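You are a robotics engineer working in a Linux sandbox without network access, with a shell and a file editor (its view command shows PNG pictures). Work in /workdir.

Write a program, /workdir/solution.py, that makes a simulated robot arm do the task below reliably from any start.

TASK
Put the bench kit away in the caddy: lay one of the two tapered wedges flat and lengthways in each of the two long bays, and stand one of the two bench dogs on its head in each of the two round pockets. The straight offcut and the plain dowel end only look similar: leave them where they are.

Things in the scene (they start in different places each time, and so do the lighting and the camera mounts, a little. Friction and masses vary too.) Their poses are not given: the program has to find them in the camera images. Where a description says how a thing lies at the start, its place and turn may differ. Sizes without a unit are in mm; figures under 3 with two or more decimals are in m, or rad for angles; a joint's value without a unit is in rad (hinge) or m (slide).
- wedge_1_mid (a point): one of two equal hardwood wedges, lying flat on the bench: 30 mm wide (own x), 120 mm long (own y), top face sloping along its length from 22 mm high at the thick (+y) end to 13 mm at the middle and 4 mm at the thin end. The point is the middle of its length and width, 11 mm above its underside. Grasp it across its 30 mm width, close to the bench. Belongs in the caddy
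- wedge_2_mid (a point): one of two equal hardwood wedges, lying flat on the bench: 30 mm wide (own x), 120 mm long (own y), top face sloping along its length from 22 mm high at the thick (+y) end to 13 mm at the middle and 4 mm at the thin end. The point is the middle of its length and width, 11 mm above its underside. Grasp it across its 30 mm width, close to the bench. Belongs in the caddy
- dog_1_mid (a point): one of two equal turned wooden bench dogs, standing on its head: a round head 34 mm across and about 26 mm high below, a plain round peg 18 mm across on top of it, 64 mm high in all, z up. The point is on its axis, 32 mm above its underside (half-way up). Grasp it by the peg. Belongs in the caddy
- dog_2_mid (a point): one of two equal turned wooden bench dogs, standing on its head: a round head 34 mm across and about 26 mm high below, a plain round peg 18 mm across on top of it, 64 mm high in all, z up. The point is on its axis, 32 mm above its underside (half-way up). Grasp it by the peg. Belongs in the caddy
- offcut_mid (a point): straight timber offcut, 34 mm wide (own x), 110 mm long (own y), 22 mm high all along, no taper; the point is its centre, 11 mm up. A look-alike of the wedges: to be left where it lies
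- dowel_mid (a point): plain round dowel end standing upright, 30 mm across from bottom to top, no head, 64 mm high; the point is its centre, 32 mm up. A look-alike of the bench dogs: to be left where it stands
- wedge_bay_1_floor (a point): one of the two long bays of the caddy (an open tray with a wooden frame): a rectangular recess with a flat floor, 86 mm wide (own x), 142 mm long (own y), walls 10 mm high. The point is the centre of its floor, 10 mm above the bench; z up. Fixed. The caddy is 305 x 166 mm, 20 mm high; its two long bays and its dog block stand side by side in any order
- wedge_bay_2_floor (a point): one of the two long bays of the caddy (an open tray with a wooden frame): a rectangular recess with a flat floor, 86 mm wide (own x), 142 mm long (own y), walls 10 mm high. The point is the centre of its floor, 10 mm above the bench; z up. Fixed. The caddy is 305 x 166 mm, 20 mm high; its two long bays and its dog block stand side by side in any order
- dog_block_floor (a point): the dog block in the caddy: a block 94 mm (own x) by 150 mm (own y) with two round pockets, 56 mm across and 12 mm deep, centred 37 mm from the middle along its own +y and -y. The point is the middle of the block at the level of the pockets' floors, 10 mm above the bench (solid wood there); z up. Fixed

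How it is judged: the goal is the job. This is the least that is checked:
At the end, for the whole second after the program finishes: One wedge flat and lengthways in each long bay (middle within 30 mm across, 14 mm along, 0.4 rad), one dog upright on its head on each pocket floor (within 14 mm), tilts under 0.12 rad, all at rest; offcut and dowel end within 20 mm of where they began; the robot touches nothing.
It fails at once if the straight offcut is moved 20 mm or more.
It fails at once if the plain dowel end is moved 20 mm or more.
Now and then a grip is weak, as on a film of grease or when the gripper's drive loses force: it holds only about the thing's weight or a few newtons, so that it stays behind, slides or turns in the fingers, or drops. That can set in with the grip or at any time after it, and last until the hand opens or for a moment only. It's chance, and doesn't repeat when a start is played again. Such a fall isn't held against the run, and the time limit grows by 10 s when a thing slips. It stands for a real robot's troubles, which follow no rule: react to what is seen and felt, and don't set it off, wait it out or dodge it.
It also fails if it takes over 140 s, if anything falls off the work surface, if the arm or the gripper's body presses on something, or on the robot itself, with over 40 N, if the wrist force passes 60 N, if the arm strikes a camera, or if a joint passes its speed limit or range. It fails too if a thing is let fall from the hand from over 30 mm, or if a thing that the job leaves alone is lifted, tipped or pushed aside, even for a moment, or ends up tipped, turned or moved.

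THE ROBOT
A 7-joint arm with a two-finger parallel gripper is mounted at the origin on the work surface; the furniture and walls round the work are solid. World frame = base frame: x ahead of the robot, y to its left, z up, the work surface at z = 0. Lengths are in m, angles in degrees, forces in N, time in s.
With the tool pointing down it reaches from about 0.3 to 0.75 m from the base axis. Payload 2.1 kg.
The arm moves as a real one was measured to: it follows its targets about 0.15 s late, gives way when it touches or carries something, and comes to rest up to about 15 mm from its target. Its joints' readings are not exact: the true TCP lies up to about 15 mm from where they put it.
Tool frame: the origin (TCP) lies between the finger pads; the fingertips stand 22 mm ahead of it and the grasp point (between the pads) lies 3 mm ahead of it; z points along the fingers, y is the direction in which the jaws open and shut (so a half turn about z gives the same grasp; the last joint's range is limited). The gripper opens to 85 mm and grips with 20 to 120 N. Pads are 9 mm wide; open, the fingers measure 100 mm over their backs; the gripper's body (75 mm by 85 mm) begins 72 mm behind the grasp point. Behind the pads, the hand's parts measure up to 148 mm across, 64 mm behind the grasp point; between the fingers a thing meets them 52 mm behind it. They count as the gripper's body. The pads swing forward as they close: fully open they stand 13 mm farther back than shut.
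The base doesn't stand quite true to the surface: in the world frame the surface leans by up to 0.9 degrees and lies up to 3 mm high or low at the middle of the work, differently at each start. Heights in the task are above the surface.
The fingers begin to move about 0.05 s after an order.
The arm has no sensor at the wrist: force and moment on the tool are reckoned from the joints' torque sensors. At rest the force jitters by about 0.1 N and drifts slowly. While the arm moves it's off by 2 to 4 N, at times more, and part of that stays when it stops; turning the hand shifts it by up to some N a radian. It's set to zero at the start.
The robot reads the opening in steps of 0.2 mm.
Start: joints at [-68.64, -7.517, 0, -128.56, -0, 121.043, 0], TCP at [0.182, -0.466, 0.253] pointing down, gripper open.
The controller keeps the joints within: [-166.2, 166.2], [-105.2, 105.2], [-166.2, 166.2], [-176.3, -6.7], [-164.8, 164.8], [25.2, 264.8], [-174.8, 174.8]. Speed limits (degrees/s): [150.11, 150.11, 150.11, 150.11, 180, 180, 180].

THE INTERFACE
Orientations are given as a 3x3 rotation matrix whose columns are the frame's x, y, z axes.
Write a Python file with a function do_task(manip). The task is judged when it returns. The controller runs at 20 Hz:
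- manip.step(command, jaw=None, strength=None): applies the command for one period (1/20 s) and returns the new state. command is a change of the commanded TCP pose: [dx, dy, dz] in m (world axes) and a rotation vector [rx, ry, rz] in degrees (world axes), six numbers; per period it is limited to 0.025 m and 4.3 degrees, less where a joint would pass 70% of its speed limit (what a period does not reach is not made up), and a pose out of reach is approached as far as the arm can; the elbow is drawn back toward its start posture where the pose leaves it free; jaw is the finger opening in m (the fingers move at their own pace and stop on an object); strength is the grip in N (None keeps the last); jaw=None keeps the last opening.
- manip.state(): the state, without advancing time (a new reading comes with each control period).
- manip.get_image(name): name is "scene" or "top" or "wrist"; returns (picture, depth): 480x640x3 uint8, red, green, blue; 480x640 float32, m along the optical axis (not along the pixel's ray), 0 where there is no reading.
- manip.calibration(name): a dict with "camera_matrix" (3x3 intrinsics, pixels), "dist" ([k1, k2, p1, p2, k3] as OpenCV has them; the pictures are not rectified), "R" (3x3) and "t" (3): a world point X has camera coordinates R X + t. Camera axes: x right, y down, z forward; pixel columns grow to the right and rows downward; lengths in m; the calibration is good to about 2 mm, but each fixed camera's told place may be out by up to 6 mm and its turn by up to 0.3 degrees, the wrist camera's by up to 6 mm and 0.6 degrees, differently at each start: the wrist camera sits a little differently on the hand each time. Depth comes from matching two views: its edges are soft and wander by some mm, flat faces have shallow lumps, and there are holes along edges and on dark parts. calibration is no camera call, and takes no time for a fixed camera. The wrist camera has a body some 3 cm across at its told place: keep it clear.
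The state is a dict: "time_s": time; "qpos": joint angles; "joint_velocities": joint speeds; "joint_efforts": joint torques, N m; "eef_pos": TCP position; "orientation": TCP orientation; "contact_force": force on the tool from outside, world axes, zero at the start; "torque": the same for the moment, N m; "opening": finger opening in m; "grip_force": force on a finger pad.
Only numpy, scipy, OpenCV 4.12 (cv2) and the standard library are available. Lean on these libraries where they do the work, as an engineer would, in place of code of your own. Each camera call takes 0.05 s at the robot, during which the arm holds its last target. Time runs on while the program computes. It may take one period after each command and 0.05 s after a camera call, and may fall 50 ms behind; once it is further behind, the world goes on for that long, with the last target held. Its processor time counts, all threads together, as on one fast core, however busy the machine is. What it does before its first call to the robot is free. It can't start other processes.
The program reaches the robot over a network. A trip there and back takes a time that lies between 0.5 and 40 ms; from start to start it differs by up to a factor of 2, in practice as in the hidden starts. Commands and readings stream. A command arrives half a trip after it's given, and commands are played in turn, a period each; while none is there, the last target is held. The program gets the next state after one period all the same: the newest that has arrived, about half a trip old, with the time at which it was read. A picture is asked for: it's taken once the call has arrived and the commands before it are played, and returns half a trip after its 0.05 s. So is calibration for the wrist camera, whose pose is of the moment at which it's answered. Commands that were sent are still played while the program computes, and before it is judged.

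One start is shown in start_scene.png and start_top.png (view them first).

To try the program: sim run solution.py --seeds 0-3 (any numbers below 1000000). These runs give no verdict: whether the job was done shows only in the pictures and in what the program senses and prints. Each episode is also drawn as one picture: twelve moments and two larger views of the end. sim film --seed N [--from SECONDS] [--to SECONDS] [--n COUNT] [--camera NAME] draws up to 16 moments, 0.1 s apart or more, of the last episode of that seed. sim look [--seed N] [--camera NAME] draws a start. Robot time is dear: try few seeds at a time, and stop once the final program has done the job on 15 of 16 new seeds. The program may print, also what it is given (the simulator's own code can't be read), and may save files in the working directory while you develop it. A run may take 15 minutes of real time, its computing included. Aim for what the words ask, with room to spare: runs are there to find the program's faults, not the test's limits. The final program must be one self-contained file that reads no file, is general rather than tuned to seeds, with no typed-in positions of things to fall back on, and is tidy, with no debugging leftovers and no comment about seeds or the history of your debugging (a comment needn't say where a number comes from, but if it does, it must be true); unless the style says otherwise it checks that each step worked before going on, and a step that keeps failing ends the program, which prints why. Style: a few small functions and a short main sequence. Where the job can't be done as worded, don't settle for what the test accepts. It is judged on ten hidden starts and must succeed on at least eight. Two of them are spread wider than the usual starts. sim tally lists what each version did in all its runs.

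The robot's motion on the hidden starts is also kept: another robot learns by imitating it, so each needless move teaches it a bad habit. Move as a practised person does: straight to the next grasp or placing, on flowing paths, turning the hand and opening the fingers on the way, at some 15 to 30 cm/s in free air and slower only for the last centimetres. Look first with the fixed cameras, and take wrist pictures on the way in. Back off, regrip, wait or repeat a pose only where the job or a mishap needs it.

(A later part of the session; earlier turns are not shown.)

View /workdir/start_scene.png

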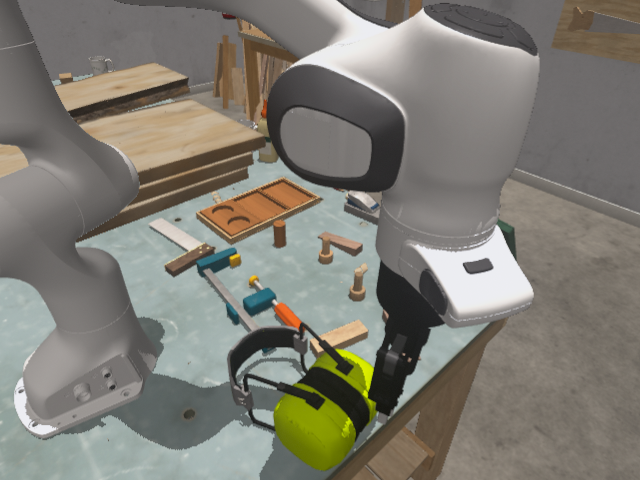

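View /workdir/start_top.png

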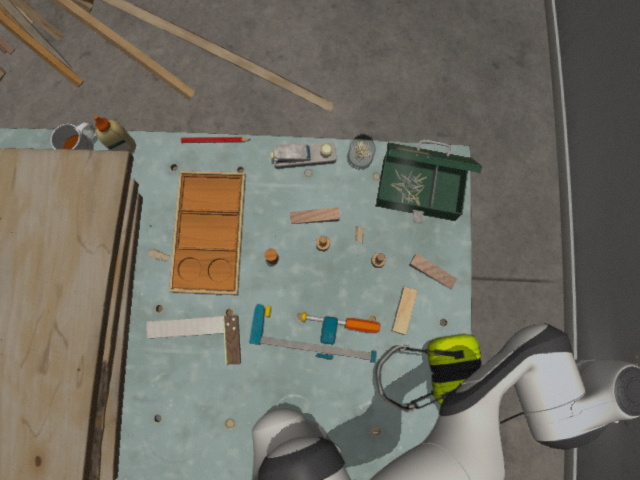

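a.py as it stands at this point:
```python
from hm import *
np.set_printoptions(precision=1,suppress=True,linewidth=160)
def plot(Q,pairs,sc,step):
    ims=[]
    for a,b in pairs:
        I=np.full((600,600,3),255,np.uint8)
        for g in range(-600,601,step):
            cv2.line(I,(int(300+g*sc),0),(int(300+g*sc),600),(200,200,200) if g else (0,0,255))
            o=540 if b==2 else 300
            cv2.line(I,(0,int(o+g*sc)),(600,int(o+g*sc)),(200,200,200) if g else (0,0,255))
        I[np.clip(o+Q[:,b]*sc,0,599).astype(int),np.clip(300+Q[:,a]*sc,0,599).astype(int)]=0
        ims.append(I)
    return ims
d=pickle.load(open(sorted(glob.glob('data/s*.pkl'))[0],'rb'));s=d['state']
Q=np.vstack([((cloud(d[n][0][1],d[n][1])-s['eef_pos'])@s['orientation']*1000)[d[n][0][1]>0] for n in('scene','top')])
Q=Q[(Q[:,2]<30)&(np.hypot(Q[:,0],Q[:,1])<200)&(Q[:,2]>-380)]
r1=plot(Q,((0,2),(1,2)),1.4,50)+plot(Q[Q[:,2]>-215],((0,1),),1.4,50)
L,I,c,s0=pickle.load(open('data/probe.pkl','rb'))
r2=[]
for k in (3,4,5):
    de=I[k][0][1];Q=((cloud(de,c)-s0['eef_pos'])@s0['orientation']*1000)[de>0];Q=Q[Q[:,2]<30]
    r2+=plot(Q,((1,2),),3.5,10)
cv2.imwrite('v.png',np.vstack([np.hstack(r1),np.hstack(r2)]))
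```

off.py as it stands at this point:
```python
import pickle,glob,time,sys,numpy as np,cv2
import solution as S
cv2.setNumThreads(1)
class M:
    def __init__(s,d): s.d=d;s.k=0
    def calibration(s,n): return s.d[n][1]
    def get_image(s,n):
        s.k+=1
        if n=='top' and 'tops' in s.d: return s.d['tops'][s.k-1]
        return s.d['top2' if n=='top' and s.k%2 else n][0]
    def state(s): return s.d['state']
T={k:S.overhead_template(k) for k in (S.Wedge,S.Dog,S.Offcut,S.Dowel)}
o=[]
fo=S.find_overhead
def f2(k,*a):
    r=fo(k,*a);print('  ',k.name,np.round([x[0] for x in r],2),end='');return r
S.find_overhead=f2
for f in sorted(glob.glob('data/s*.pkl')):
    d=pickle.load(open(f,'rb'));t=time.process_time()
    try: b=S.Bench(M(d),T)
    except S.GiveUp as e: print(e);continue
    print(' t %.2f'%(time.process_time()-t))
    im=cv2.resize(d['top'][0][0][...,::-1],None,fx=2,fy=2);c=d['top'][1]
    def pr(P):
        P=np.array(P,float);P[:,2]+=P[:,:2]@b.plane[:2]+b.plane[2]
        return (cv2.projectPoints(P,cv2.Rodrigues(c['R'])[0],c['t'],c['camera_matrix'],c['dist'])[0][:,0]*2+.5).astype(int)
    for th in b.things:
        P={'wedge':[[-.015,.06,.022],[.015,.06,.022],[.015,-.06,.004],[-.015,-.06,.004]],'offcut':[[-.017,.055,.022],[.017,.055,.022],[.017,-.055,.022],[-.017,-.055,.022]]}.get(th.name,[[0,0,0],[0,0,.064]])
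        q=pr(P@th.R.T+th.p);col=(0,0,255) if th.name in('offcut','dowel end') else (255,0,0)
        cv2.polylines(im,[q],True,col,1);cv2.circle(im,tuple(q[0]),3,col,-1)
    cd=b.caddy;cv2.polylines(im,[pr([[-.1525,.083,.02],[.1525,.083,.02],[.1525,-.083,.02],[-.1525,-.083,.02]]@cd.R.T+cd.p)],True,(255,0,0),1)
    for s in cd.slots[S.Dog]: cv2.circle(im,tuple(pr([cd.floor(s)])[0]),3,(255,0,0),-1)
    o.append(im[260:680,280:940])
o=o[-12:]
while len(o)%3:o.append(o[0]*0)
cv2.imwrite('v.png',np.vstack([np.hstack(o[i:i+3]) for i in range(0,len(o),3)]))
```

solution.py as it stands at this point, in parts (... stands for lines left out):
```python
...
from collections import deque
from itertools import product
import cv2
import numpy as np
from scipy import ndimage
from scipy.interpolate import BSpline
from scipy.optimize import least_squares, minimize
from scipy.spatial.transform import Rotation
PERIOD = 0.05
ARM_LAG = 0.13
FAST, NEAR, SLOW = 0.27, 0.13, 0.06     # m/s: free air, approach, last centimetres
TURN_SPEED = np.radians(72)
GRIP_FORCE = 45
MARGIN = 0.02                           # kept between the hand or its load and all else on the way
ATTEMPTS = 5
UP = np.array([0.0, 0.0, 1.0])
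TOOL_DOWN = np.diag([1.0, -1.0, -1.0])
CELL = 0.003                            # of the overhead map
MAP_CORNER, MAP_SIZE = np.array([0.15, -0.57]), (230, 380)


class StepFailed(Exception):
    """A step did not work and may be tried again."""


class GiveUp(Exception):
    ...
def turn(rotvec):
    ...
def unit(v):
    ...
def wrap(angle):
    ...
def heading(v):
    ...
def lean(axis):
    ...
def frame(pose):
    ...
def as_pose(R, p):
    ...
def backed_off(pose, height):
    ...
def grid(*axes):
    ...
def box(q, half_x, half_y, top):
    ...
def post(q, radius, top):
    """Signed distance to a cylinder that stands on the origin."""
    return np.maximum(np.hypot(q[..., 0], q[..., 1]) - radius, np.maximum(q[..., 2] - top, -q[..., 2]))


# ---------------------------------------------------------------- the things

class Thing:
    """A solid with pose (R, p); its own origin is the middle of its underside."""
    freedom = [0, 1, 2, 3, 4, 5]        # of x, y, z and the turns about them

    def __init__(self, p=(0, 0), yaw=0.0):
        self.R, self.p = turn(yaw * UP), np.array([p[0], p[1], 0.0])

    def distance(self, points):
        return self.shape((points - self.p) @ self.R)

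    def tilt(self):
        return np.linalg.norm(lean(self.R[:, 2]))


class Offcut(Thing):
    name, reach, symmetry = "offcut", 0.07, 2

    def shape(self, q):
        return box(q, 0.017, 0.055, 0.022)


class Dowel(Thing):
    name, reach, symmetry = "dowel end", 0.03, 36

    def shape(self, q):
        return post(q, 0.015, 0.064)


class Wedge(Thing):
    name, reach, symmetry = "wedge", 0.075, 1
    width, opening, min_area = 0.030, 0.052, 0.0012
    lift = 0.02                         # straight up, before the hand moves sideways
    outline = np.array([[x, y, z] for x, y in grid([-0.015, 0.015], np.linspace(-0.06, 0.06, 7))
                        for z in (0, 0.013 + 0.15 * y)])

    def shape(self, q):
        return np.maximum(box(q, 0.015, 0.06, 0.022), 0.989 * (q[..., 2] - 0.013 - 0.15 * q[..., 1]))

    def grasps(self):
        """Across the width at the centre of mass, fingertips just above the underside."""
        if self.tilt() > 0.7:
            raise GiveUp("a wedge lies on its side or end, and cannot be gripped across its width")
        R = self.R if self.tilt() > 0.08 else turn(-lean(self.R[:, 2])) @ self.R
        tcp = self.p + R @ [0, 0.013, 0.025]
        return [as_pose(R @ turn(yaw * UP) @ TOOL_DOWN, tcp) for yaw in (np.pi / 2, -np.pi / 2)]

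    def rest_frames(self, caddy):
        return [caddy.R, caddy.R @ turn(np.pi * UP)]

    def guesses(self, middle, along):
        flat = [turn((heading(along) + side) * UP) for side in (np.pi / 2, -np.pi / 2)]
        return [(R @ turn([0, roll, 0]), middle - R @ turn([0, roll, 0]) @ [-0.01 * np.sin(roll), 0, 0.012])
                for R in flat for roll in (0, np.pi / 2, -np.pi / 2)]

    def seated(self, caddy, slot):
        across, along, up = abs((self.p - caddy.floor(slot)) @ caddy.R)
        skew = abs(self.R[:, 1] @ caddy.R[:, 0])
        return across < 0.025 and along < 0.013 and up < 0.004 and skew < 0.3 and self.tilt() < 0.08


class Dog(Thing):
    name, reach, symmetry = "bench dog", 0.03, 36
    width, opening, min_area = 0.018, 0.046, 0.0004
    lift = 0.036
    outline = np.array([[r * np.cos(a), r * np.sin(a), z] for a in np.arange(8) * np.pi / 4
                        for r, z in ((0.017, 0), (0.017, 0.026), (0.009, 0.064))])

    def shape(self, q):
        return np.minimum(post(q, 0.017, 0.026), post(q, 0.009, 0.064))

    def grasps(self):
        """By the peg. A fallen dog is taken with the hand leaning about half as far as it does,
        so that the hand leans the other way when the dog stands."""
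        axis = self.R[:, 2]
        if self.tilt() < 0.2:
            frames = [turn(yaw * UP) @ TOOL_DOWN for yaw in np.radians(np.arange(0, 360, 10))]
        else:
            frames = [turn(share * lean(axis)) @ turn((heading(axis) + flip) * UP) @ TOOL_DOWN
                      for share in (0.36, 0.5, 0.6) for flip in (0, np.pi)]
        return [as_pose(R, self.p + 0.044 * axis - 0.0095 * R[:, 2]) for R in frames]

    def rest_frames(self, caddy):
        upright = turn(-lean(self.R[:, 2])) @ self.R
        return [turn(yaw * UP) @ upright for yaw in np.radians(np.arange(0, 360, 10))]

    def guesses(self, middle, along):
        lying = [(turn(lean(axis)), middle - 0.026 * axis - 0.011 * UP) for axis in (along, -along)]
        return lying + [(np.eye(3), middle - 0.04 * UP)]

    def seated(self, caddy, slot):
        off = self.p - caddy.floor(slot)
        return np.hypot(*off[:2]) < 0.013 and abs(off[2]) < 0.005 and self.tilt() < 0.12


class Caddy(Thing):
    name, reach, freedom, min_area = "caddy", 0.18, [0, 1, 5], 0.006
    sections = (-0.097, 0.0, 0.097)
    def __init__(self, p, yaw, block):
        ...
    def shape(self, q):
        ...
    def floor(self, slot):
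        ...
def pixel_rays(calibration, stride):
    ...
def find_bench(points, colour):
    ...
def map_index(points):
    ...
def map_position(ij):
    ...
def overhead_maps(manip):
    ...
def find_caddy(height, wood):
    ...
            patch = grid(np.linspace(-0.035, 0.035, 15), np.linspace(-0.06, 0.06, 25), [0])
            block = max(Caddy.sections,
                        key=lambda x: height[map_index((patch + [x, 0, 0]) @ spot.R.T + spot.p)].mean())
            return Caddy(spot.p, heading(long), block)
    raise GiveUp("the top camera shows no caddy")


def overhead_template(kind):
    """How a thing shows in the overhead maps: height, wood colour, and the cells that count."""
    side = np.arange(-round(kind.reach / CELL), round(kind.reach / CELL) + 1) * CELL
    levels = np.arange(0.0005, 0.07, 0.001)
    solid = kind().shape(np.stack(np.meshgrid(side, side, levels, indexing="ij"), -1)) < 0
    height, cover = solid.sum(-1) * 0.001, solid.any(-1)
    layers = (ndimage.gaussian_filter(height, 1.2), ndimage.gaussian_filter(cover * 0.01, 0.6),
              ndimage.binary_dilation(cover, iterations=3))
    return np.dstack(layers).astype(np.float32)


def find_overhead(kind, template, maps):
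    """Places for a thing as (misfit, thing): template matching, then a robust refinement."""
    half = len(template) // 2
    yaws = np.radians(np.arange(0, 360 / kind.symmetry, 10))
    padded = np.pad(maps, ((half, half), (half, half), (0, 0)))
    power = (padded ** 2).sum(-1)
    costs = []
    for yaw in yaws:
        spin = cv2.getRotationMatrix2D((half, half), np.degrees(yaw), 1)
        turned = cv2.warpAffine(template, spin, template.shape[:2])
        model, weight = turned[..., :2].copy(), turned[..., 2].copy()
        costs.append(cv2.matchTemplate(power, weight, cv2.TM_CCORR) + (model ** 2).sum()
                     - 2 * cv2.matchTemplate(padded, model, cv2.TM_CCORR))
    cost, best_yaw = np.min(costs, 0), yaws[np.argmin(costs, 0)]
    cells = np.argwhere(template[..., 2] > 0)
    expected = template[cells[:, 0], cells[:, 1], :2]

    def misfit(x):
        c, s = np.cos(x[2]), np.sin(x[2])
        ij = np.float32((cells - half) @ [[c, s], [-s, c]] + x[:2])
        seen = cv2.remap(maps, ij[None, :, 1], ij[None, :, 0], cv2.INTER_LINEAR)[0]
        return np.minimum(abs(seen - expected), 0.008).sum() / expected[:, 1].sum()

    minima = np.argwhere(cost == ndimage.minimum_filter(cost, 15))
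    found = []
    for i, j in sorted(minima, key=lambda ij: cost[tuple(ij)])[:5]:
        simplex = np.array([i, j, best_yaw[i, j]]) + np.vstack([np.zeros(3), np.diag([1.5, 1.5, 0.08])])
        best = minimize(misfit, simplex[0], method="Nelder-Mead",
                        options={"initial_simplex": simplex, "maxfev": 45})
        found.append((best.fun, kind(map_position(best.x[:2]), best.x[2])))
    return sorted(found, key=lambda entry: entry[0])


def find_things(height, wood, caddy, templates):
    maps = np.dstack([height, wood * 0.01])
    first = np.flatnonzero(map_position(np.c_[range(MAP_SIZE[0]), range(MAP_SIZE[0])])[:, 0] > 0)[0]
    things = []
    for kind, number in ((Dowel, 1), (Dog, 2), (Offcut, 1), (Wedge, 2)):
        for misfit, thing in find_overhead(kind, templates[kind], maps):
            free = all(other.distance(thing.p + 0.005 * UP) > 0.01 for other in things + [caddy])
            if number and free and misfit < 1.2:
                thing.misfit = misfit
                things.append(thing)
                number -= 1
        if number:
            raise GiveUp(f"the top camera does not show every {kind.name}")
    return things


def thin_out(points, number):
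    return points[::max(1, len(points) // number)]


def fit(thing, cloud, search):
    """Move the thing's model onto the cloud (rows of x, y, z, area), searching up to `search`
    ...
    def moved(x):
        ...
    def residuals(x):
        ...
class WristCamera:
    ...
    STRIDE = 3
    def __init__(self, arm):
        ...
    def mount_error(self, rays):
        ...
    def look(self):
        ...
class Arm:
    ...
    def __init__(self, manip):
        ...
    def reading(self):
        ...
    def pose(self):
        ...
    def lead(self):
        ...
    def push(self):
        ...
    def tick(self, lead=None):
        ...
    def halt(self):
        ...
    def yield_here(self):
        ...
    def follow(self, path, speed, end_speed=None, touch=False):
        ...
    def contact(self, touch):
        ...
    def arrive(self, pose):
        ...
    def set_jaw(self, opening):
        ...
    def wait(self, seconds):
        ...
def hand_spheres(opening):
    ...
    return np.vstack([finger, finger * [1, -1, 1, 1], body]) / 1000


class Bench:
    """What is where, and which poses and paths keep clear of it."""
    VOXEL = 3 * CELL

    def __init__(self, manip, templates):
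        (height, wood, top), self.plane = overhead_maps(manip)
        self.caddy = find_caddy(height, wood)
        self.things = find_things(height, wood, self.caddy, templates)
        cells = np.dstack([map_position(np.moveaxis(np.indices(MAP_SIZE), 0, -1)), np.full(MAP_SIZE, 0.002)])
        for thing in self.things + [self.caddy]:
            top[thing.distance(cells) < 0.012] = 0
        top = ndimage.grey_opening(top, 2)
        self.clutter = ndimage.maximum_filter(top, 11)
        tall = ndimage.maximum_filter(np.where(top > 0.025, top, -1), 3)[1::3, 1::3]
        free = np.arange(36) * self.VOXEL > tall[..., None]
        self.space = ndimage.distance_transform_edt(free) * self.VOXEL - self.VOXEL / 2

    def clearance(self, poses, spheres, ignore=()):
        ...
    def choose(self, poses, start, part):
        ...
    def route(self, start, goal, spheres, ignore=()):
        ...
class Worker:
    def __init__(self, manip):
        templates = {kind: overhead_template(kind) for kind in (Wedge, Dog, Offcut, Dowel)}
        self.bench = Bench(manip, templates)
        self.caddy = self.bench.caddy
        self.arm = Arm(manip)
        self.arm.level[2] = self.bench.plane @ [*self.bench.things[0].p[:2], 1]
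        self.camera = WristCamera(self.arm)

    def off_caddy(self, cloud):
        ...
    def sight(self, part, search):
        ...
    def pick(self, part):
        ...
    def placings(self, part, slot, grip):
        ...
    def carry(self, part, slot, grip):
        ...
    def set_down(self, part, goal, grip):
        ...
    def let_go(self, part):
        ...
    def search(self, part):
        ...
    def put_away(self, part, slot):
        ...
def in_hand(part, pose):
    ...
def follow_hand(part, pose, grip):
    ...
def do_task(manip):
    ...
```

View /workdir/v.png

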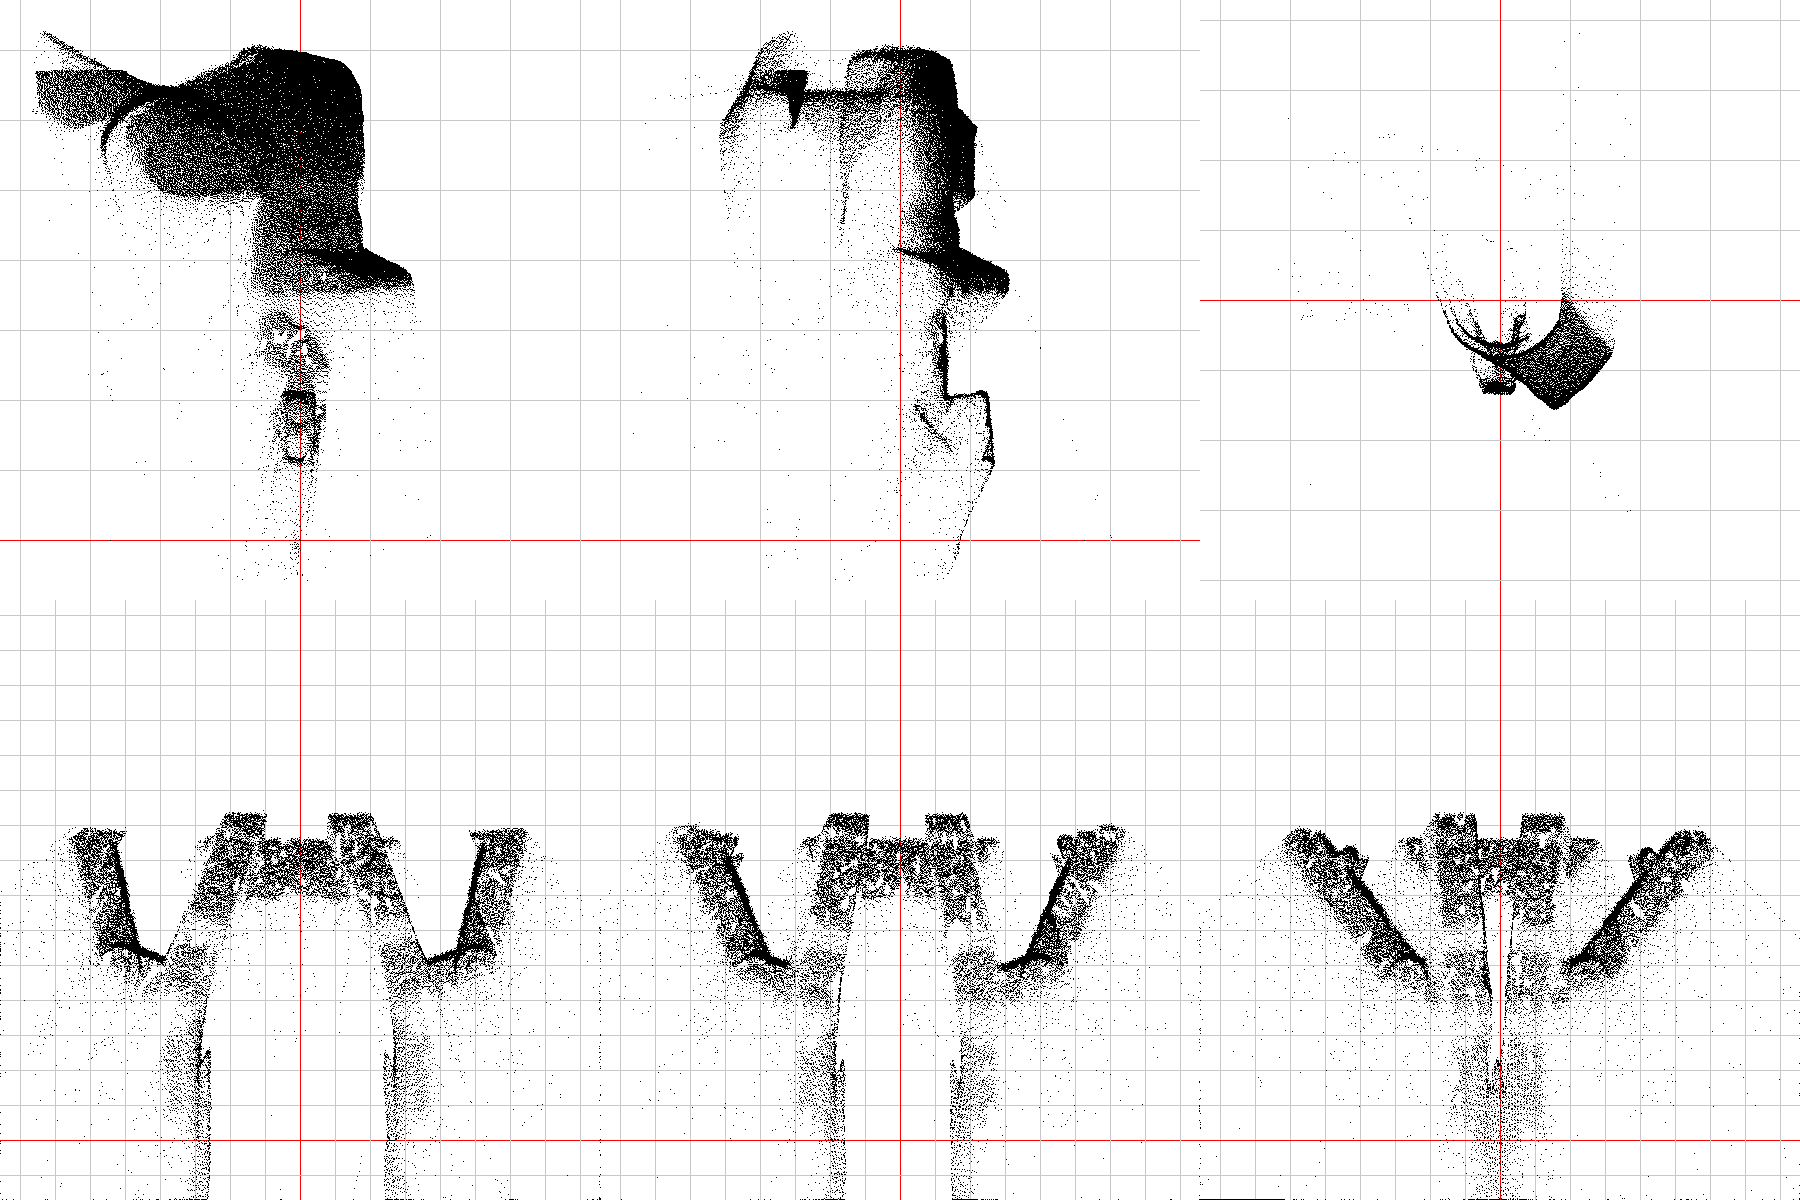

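```bash
cd /workdir; cat > a.py <<'E'
import pickle,glob,numpy as np,cv2,solution as S
from scipy import ndimage
exec(open('off.py').read().split('T={')[0])
rows=[]
for f in sorted(glob.glob('data/s*.pkl')):
    d=pickle.load(open(f,'rb'));(h,w,t),pl=S.overhead_maps(M(d))
    lab,n=ndimage.label(h>.035);r=[];ims=[]
    for k in range(1,n+1):
        m=lab==k
        if 15<m.sum()<200 and w[m].mean()>.5:
            i,j=np.round(ndimage.center_of_mass(m)).astype(int);H=h[i-10:i+11,j-10:j+11];W=w[i-10:i+11,j-10:j+11]
            if H.shape!=(21,21):continue
            r.append((int(m.sum()),int((H>.045).sum()),int((H>.055).sum()),int(H.max()*1000),round(float(H.sum()*9000)/1000,1)))
            ims.append(np.vstack([cv2.applyColorMap(np.uint8(np.clip(x,0,1)*255),cv2.COLORMAP_TURBO) for x in(H/.07,W)]))
    print(r);rows+=ims[:3]
cv2.imwrite('v.png',cv2.resize(np.vstack([np.hstack(rows[:18]),np.hstack(rows[18:36])]),None,fx=5,fy=5,interpolation=0))
E
python3 a.py
```

View /workdir/v.png

```text
[(33, 15, 3, 58, 28.1), (41, 22, 9, 63, 38.4), (93, 65, 44, 67, 61.1), (63, 25, 0, 49, 86.4)]
[(40, 23, 6, 59, 30.2), (99, 77, 56, 68, 67.3), (35, 20, 7, 59, 40.0), (63, 2, 0, 45, 79.7)]
[(86, 64, 43, 68, 59.2), (44, 26, 9, 61, 35.0), (45, 30, 10, 59, 40.4), (19, 218, 204, 194, 220.0), (53, 2, 0, 46, 71.9)]
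[(84, 67, 41, 65, 48.9), (46, 26, 13, 61, 36.0), (54, 30, 12, 62, 43.7), (73, 19, 0, 48, 87.0)]
[(75, 64, 39, 66, 48.9), (36, 25, 11, 63, 37.4), (52, 33, 14, 64, 45.6), (52, 8, 0, 46, 76.3)]
[(30, 24, 5, 62, 29.8), (41, 34, 18, 64, 45.4), (86, 63, 38, 65, 53.7), (66, 25, 0, 54, 82.2), (46, 0, 0, 42, 68.5)]
[(75, 56, 36, 64, 51.0), (29, 21, 4, 58, 21.7), (43, 28, 9, 61, 36.7), (60, 15, 0, 48, 70.1)]
[(40, 18, 6, 57, 31.8), (43, 18, 6, 58, 37.4), (111, 90, 52, 67, 69.7), (77, 24, 0, 49, 82.6)]
[(32, 18, 5, 58, 26.9), (30, 25, 10, 61, 26.4), (98, 80, 50, 64, 66.4), (60, 1, 0, 47, 77.6)]
[(91, 64, 39, 65, 50.6), (43, 22, 14, 64, 45.3), (48, 28, 13, 63, 46.4), (67, 15, 0, 50, 84.0)]
[(30, 21, 6, 58, 27.3), (86, 62, 40, 68, 55.0), (32, 17, 5, 58, 26.6), (69, 20, 0, 49, 82.4)]
[(80, 55, 31, 65, 52.3), (31, 14, 5, 57, 24.2), (42, 29, 8, 61, 39.7), (49, 1, 0, 46, 70.9)]
```

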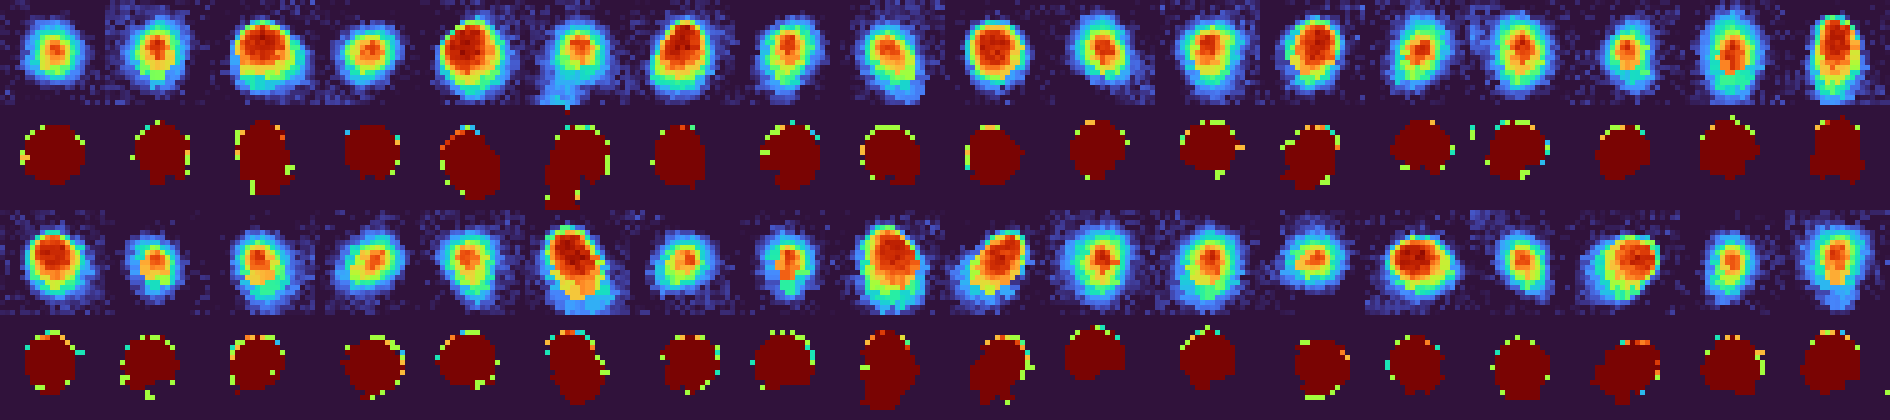

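```bash
cd /workdir; cat > ed.py <<'E'
s=open('solution.py').read()
a=s.index('def overhead_template'); b=s.index('def thin_out')
new='''def find_posts(height, wood):
    """Three wooden posts stand free on the bench; the dowel end is the one that is widest on top."""
    labels, _ = ndimage.label(height > 0.045)
    angles = np.linspace(0, 2 * np.pi, 24, endpoint=False)
    ring = 0.035 * np.c_[np.cos(angles), np.sin(angles)]
    posts = []
    for label, window in enumerate(ndimage.find_objects(labels), 1):
        blob = labels[window] == label
        if 6 <= blob.sum() <= 150 and wood[window][blob].mean() > 0.5 and 0.05 < height[window].max() < 0.08:
            centre = map_position(np.argwhere(blob).mean(0) + [window[0].start, window[1].start])
            round_about = height[map_index(centre + ring)]
            if np.median(round_about) < 0.012:
                posts.append((round_about.mean(), blob.sum(), centre))
    if len(posts) < 3:
        raise GiveUp("the top camera does not show both bench dogs and the dowel end")
    posts = sorted(sorted(posts, key=lambda post: post[0])[:3], key=lambda post: post[1])
    return [kind(centre) for kind, (_, _, centre) in zip((Dog, Dog, Dowel), posts)]


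def bar_template(kind):
    """How a wedge or the offcut shows in the maps: height, wood colour, and the cells that count."""
    side = np.arange(-round(kind.reach / CELL), round(kind.reach / CELL) + 1) * CELL
    levels = np.arange(0.0005, 0.025, 0.001)
    solid = kind().shape(np.stack(np.meshgrid(side, side, levels, indexing="ij"), -1)) < 0
    height, cover = solid.sum(-1) * 0.001, solid.any(-1)
    layers = (ndimage.gaussian_filter(height, 1.2), ndimage.gaussian_filter(cover * WOOD_WEIGHT, 0.6),
              ndimage.binary_dilation(cover, iterations=3))
    return np.dstack(layers).astype(np.float32)


'''
c=s.index('def find_overhead'); d=s.index('def find_things')
mid=s[c:d].replace('def find_overhead(kind, template, maps)','def match_bar(kind, maps)').replace("    half = len(template) // 2","    template = bar_template(kind)\n    half = len(template) // 2").replace("np.radians(np.arange(0, 360 / kind.symmetry, 10))","np.radians(np.arange(0, 360, 12))").replace("Places for a thing","Places for a wedge or the offcut")
new+=mid+'''def find_bars(height, wood):
    maps = np.dstack([height, wood * WOOD_WEIGHT])
    bars = []
    for kind, total in ((Offcut, 1), (Wedge, 3)):
        for misfit, bar in match_bar(kind, maps):
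            if len(bars) < total and misfit < 1.2 and all(np.linalg.norm(bar.p - b.p) > 0.03 for b in bars):
                bars.append(bar)
        if len(bars) < total:
            raise GiveUp(f"the top camera does not show every {kind.name}")
    return bars


'''
s=s[:a]+new+s[b:]
s=s.replace('MAP_CORNER, MAP','WOOD_WEIGHT = 0.01                      # in matching, wood colour counts as much as this height\nMAP_CORNER, MAP',1)
s=s.replace('find_things(height, wood, self.caddy, templates)','find_bars(height, wood) + find_posts(height, wood)').replace('manip, templates','manip').replace("        templates = {kind: overhead_template(kind) for kind in (Wedge, Dog, Offcut, Dowel)}\n","")
import re
s=re.sub(r'name, reach, symmetry = (".*", [\d.]+), \d+',r'name, reach = \1',s)
open('solution.py','w').write(s)
o=open('off.py').read().replace('find_overhead','match_bar').replace('T={k:S.overhead_template(k) for k in (S.Wedge,S.Dog,S.Offcut,S.Dowel)}','T={}').replace('M(d),T','M(d)')
open('off.py','w').write(o)
E
python3 ed.py; OMP_NUM_THREADS=1 python3 off.py
```

View /workdir/v.png

```text
   offcut [0.47 0.79 0.94 1.2  1.32]   wedge [0.55 0.62 1.07 1.16 1.18] t 0.99
   offcut [0.49 0.74 0.91 0.96 1.35]   wedge [0.54 0.67 1.14 1.2  1.26] t 1.06
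   offcut [0.44 0.86 0.97 1.03 1.22]   wedge [0.44 0.69 1.   1.1  1.12] t 1.05
   offcut [0.65 0.77 1.02 1.11 1.35]   wedge [0.52 0.57 1.1  1.15 1.15] t 1.13
   offcut [0.51 0.72 0.89 0.92 1.08]   wedge [0.56 0.83 1.1  1.12 1.16] t 1.22
   offcut [0.6  0.82 0.92 0.95 0.98]   wedge [0.6  0.67 1.2  1.25 1.26] t 1.24
   offcut [0.56 0.77 0.99 0.99 1.05]   wedge [0.55 0.85 1.17 1.17 1.19] t 1.22
   offcut [0.49 0.75 0.91 0.93 1.13]   wedge [0.51 0.7  1.15 1.18 1.2 ] t 1.23
   offcut [0.5  0.73 0.94 0.95 1.12]   wedge [0.55 0.59 1.09 1.12 1.21] t 1.20
   offcut [0.57 0.75 0.89 0.94 1.3 ]   wedge [0.6  0.68 1.17 1.18 1.25] t 1.23
   offcut [0.62 0.7  0.96 1.07 1.29]   wedge [0.57 0.72 0.99 1.2  1.22] t 1.15
   offcut [0.53 0.77 0.95 1.09 1.25]   wedge [0.61 0.65 1.1  1.13 1.13] t 0.99
```

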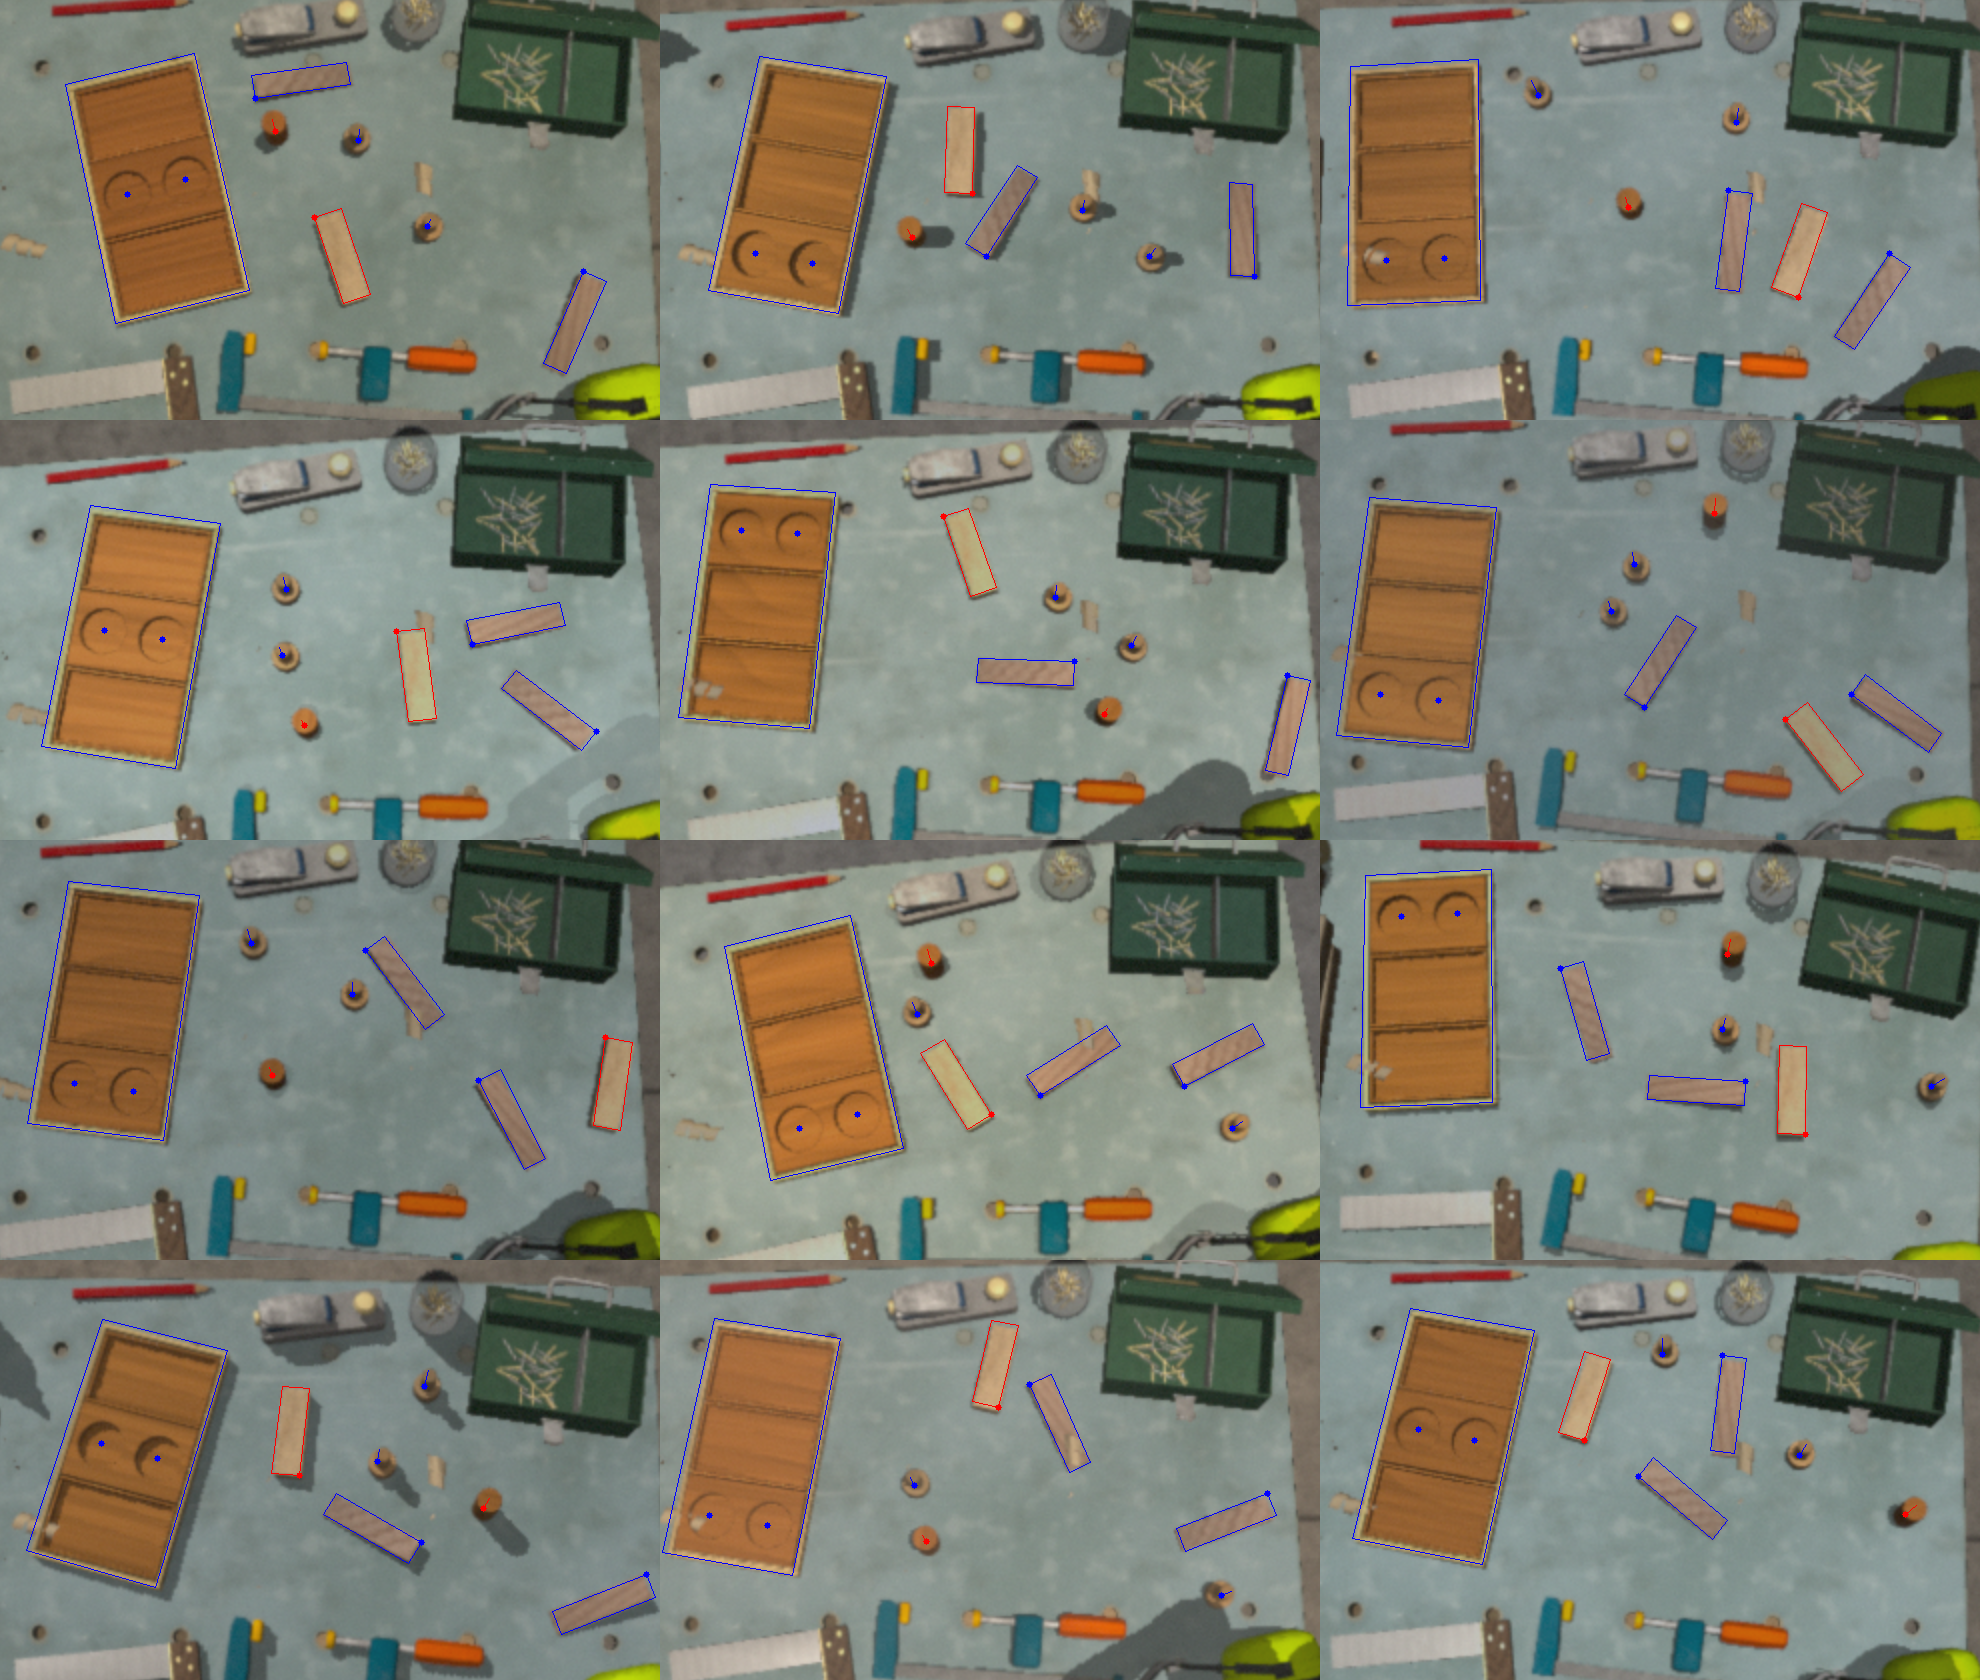

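```bash
cd /workdir; cat > ed.py <<'E'
s=open('solution.py').read()
a=s.index('def find_bars'); b=s.index('def thin_out')
s=s[:a]+'''def find_bars(height, wood):
    """The two wedges, and whatever looks like the offcut. Each place goes to the better match."""
    maps = np.dstack([height, wood * WOOD_WEIGHT])
    bars = []
    for misfit, bar in sorted(match_bar(Offcut, maps) + match_bar(Wedge, maps), key=lambda match: match[0]):
        if misfit < 1.1 and all(np.linalg.norm(bar.p - other.p) > 0.035 for other in bars):
            bars.append(bar)
    wedges, offcuts = ([bar for bar in bars if type(bar) is kind][:2] for kind in (Wedge, Offcut))
    if len(wedges) < 2 or not offcuts:
        raise GiveUp("the top camera does not show both wedges and the offcut")
    return wedges + offcuts


'''+s[b:]
s=s.replace("    return sorted(found, key=lambda entry: entry[0])","    return found")
s=s.replace("np.radians(np.arange(0, 360, 12))","np.radians(np.arange(0, 360 if kind is Wedge else 180, 15))")
open('solution.py','w').write(s)
E
python3 ed.py; cat > a.py <<'E'
import pickle,glob,numpy as np,cv2,solution as S,time,cProfile,pstats,copy
cv2.setNumThreads(1)
np.set_printoptions(precision=1,suppress=True,linewidth=160)
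exec(open('off.py').read().split('T={')[0])
d=pickle.load(open(sorted(glob.glob('data/s*.pkl'))[1],'rb'))
pr=cProfile.Profile();pr.enable();b=S.Bench(M(d));pr.disable();pstats.Stats(pr).sort_stats('tottime').print_stats(8)
arm=S.Arm(M(d));cam=S.WristCamera(arm);print(cam.p*1000)
L,I,c,s0=pickle.load(open('data/probe.pkl','rb'))
for k in (0,1,3,4,5,10):
    im,a,bb,n=I[k]
    arm.state=a;arm.manip.get_image=lambda n:im;arm.manip.state=lambda:bb
    t=time.process_time();cl,pose=cam.look();print(k,'look ms',int((time.process_time()-t)*1000),arm.level*[1000,1000,1000,57,57,57])
    for th0 in b.things+[b.caddy]:
        if not hasattr(th0,'min_area'):continue
        th=copy.copy(th0);th.quality=0,0;t=time.process_time();r=S.fit(th,cl,.025)
        if r:print('  ',th.name,int(r*1e6),round(th.quality[1],2),(th.p-th0.p)*1000,np.degrees(S.Rotation.from_matrix(th.R@th0.R.T).as_rotvec()),int((time.process_time()-t)*1000),'ms')
    if k in(4,5):
        for pitch in (.094,.095,.096,.097,.098):
            S.Caddy.sections=(-pitch,0,pitch);t2=S.Caddy(th.p,S.heading(th.R[:,0]),np.sign(th.block)*pitch);S.fit(t2,cl,.005)
            print(pitch,np.minimum(abs(t2.distance(cl[:,:3])),.002).mean()*1e6)
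E
OMP_NUM_THREADS=1 python3 a.py
```

```text
         17711 function calls (17703 primitive calls) in 0.714 seconds

   Ordered by: internal time
   List reduced from 315 to 8 due to restriction <8>

   ncalls  tottime  percall  cumtime  percall filename:lineno(function)
       72    0.463    0.006    0.463    0.006 {matchTemplate}
        1    0.041    0.041    0.116    0.116 /workdir/solution.py:250(overhead_maps)
     1572    0.027    0.000    0.027    0.000 {method 'reduce' of 'numpy.ufunc' objects}
        1    0.024    0.024    0.024    0.024 {undistortPoints}
        2    0.022    0.011    0.022    0.011 {built-in method scipy.ndimage._nd_image.euclidean_feature_transform}
        2    0.012    0.006    0.542    0.271 /workdir/solution.py:318(match_bar)
      450    0.010    0.000    0.016    0.000 /workdir/solution.py:336(misfit)
        2    0.010    0.005    0.010    0.005 {method 'argmin' of 'numpy.ndarray' objects}


[ -87.3    5.4 -148.8]
0 look ms 6 [ 0.   0.   0.8  0.  -0.4 -0.9]
   wedge 3783 0.99 [ -3.  -10.9   0.1] [-0.7  0.9  1.2] 8 ms
   wedge 3751 0.99 [  2.6 -12.4  -0.1] [ 1.   0.3 -0.3] 7 ms
   bench dog 591 0.7 [ -2.2 -12.3  -1. ] [-2.5 -2.7  0. ] 8 ms
   caddy 10842 0.93 [ -5.4 -10.8   0. ] [0.  0.  0.1] 8 ms
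1 look ms 6 [ 0.   0.   0.8  0.  -0.3 -0.9]
   wedge 3740 0.99 [ -3.  -10.    0.2] [0.  0.5 1. ] 8 ms
   wedge 3711 0.99 [  2.7 -12.   -0. ] [-0.   0.2 -0. ] 9 ms
   bench dog 653 0.78 [ -2.  -11.3  -0.5] [-1.8 -1.1 -0. ] 9 ms
   caddy 11499 0.93 [ -5.3 -10.3   0. ] [0. 0. 0.] 8 ms
3 look ms 6 [ 0.   0.   1.2  0.  -0.2 -1.1]
   wedge 3663 0.99 [-0.8 -9.  -0. ] [0.1 0.3 1.2] 8 ms
   wedge 3630 0.98 [  4.8 -10.2  -0. ] [ 0.6  0.2 -0. ] 6 ms
   bench dog 802 0.76 [-1.2 -8.9 -0.6] [-1.   0.2  0. ] 9 ms
4 look ms 5 [ 0.   0.   4.9  0.   0.3 -1.2]
   caddy 35411 0.93 [ 0.9 -5.4  0. ] [ 0.  0. -0.] 9 ms
0.094 982.0873990848552
0.095 965.6030245499308
0.096 952.1458619441704
0.097 958.0937982251403
0.098 974.4701198942231
5 look ms 5 [ 0.   0.   4.8  0.   0.3 -1.2]
   caddy 29032 0.93 [ 0.3 -4.3  0. ] [0.  0.  0.2] 8 ms
0.094 972.0081486348031
0.095 948.5812181272213
0.096 925.911500105877
0.097 931.0900148474755
0.098 954.3500655111252
10 look ms 5 [ 0.   0.   4.   0.   0.1 -1.1]
   wedge 3882 0.99 [ 0.6 -6.   0.4] [ 0.4 -0.1  1. ] 5 ms
   caddy 17116 0.94 [-1.7 -6.1  0. ] [0. 0. 0.] 7 ms
```

```bash
cd /workdir; sed -i 's/sections = (-0.097, 0.0, 0.097)/sections = (-0.096, 0.0, 0.096)/' solution.py; cat > a.py <<'E'
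import pickle,glob,numpy as np,cv2,solution as S,time,copy
np.set_printoptions(precision=1,suppress=True,linewidth=160)
exec(open('off.py').read().split('T={')[0])
d=pickle.load(open(sorted(glob.glob('data/s*.pkl'))[1],'rb'))
b=S.Bench(M(d));arm=S.Arm(M(d));S.WristCamera.STRIDE=2;cam=S.WristCamera(arm)
L,I,c,s0=pickle.load(open('data/probe.pkl','rb'));rows=[]
S.Dog.min_area=0
for k in (0,3):
    im,a,bb,n=I[k]
    arm.state=a;arm.manip.get_image=lambda n:im;arm.manip.state=lambda:bb
    cl,pose=cam.look();row=[]
    for th0 in b.things:
        if type(th0) is not S.Dog:continue
        th=copy.copy(th0);r=S.fit(th,cl,.025);print(r,th.quality,th.p*1000,np.degrees(S.lean(th.R[:,2])))
        q=(cl[:,:3]-th.p*[1,1,0])*1000;q=q[np.hypot(q[:,0],q[:,1])<40]
        for a_,b_ in ((0,2),(1,2),(0,1)):
            J=np.full((480,320,3),255,np.uint8);o=440 if b_==2 else 240
            for r_,h in((17,26),(9,64)):
                if b_==2: cv2.rectangle(J,(160-r_*5,o),(160+r_*5,o-h*5),(0,0,255))
                else: cv2.circle(J,(160,o),r_*5,(0,0,255))
            for p in q: cv2.circle(J,(int(160+p[a_]*5),int(o-p[b_]*5)),1,(0,0,0),-1)
            row.append(J)
    rows.append(np.hstack(row))
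cv2.imwrite('v.png',np.vstack(rows))
E
python3 a.py
```

View /workdir/v.png

```text
0 (np.float64(0.0006781521735508059), np.float64(0.551342537795424)) [ 490.9 -104.5    0. ] [-0.  0.  0.]
0.0006106293568015066 (np.float64(0.0006106293568015066), np.float64(0.7325920617719145)) [ 427.6 -198.3   -1.3] [-1.8 -1.1  0. ]
0 (np.float64(0.0006257667819499843), np.float64(0.5264505180057634)) [ 490.9 -104.5    0. ] [-0.  0.  0.]
0.0007995521747114112 (np.float64(0.0007995521747114112), np.float64(0.758342485312036)) [ 429.4 -195.1   -0.7] [-1.1 -0.   0. ]
```

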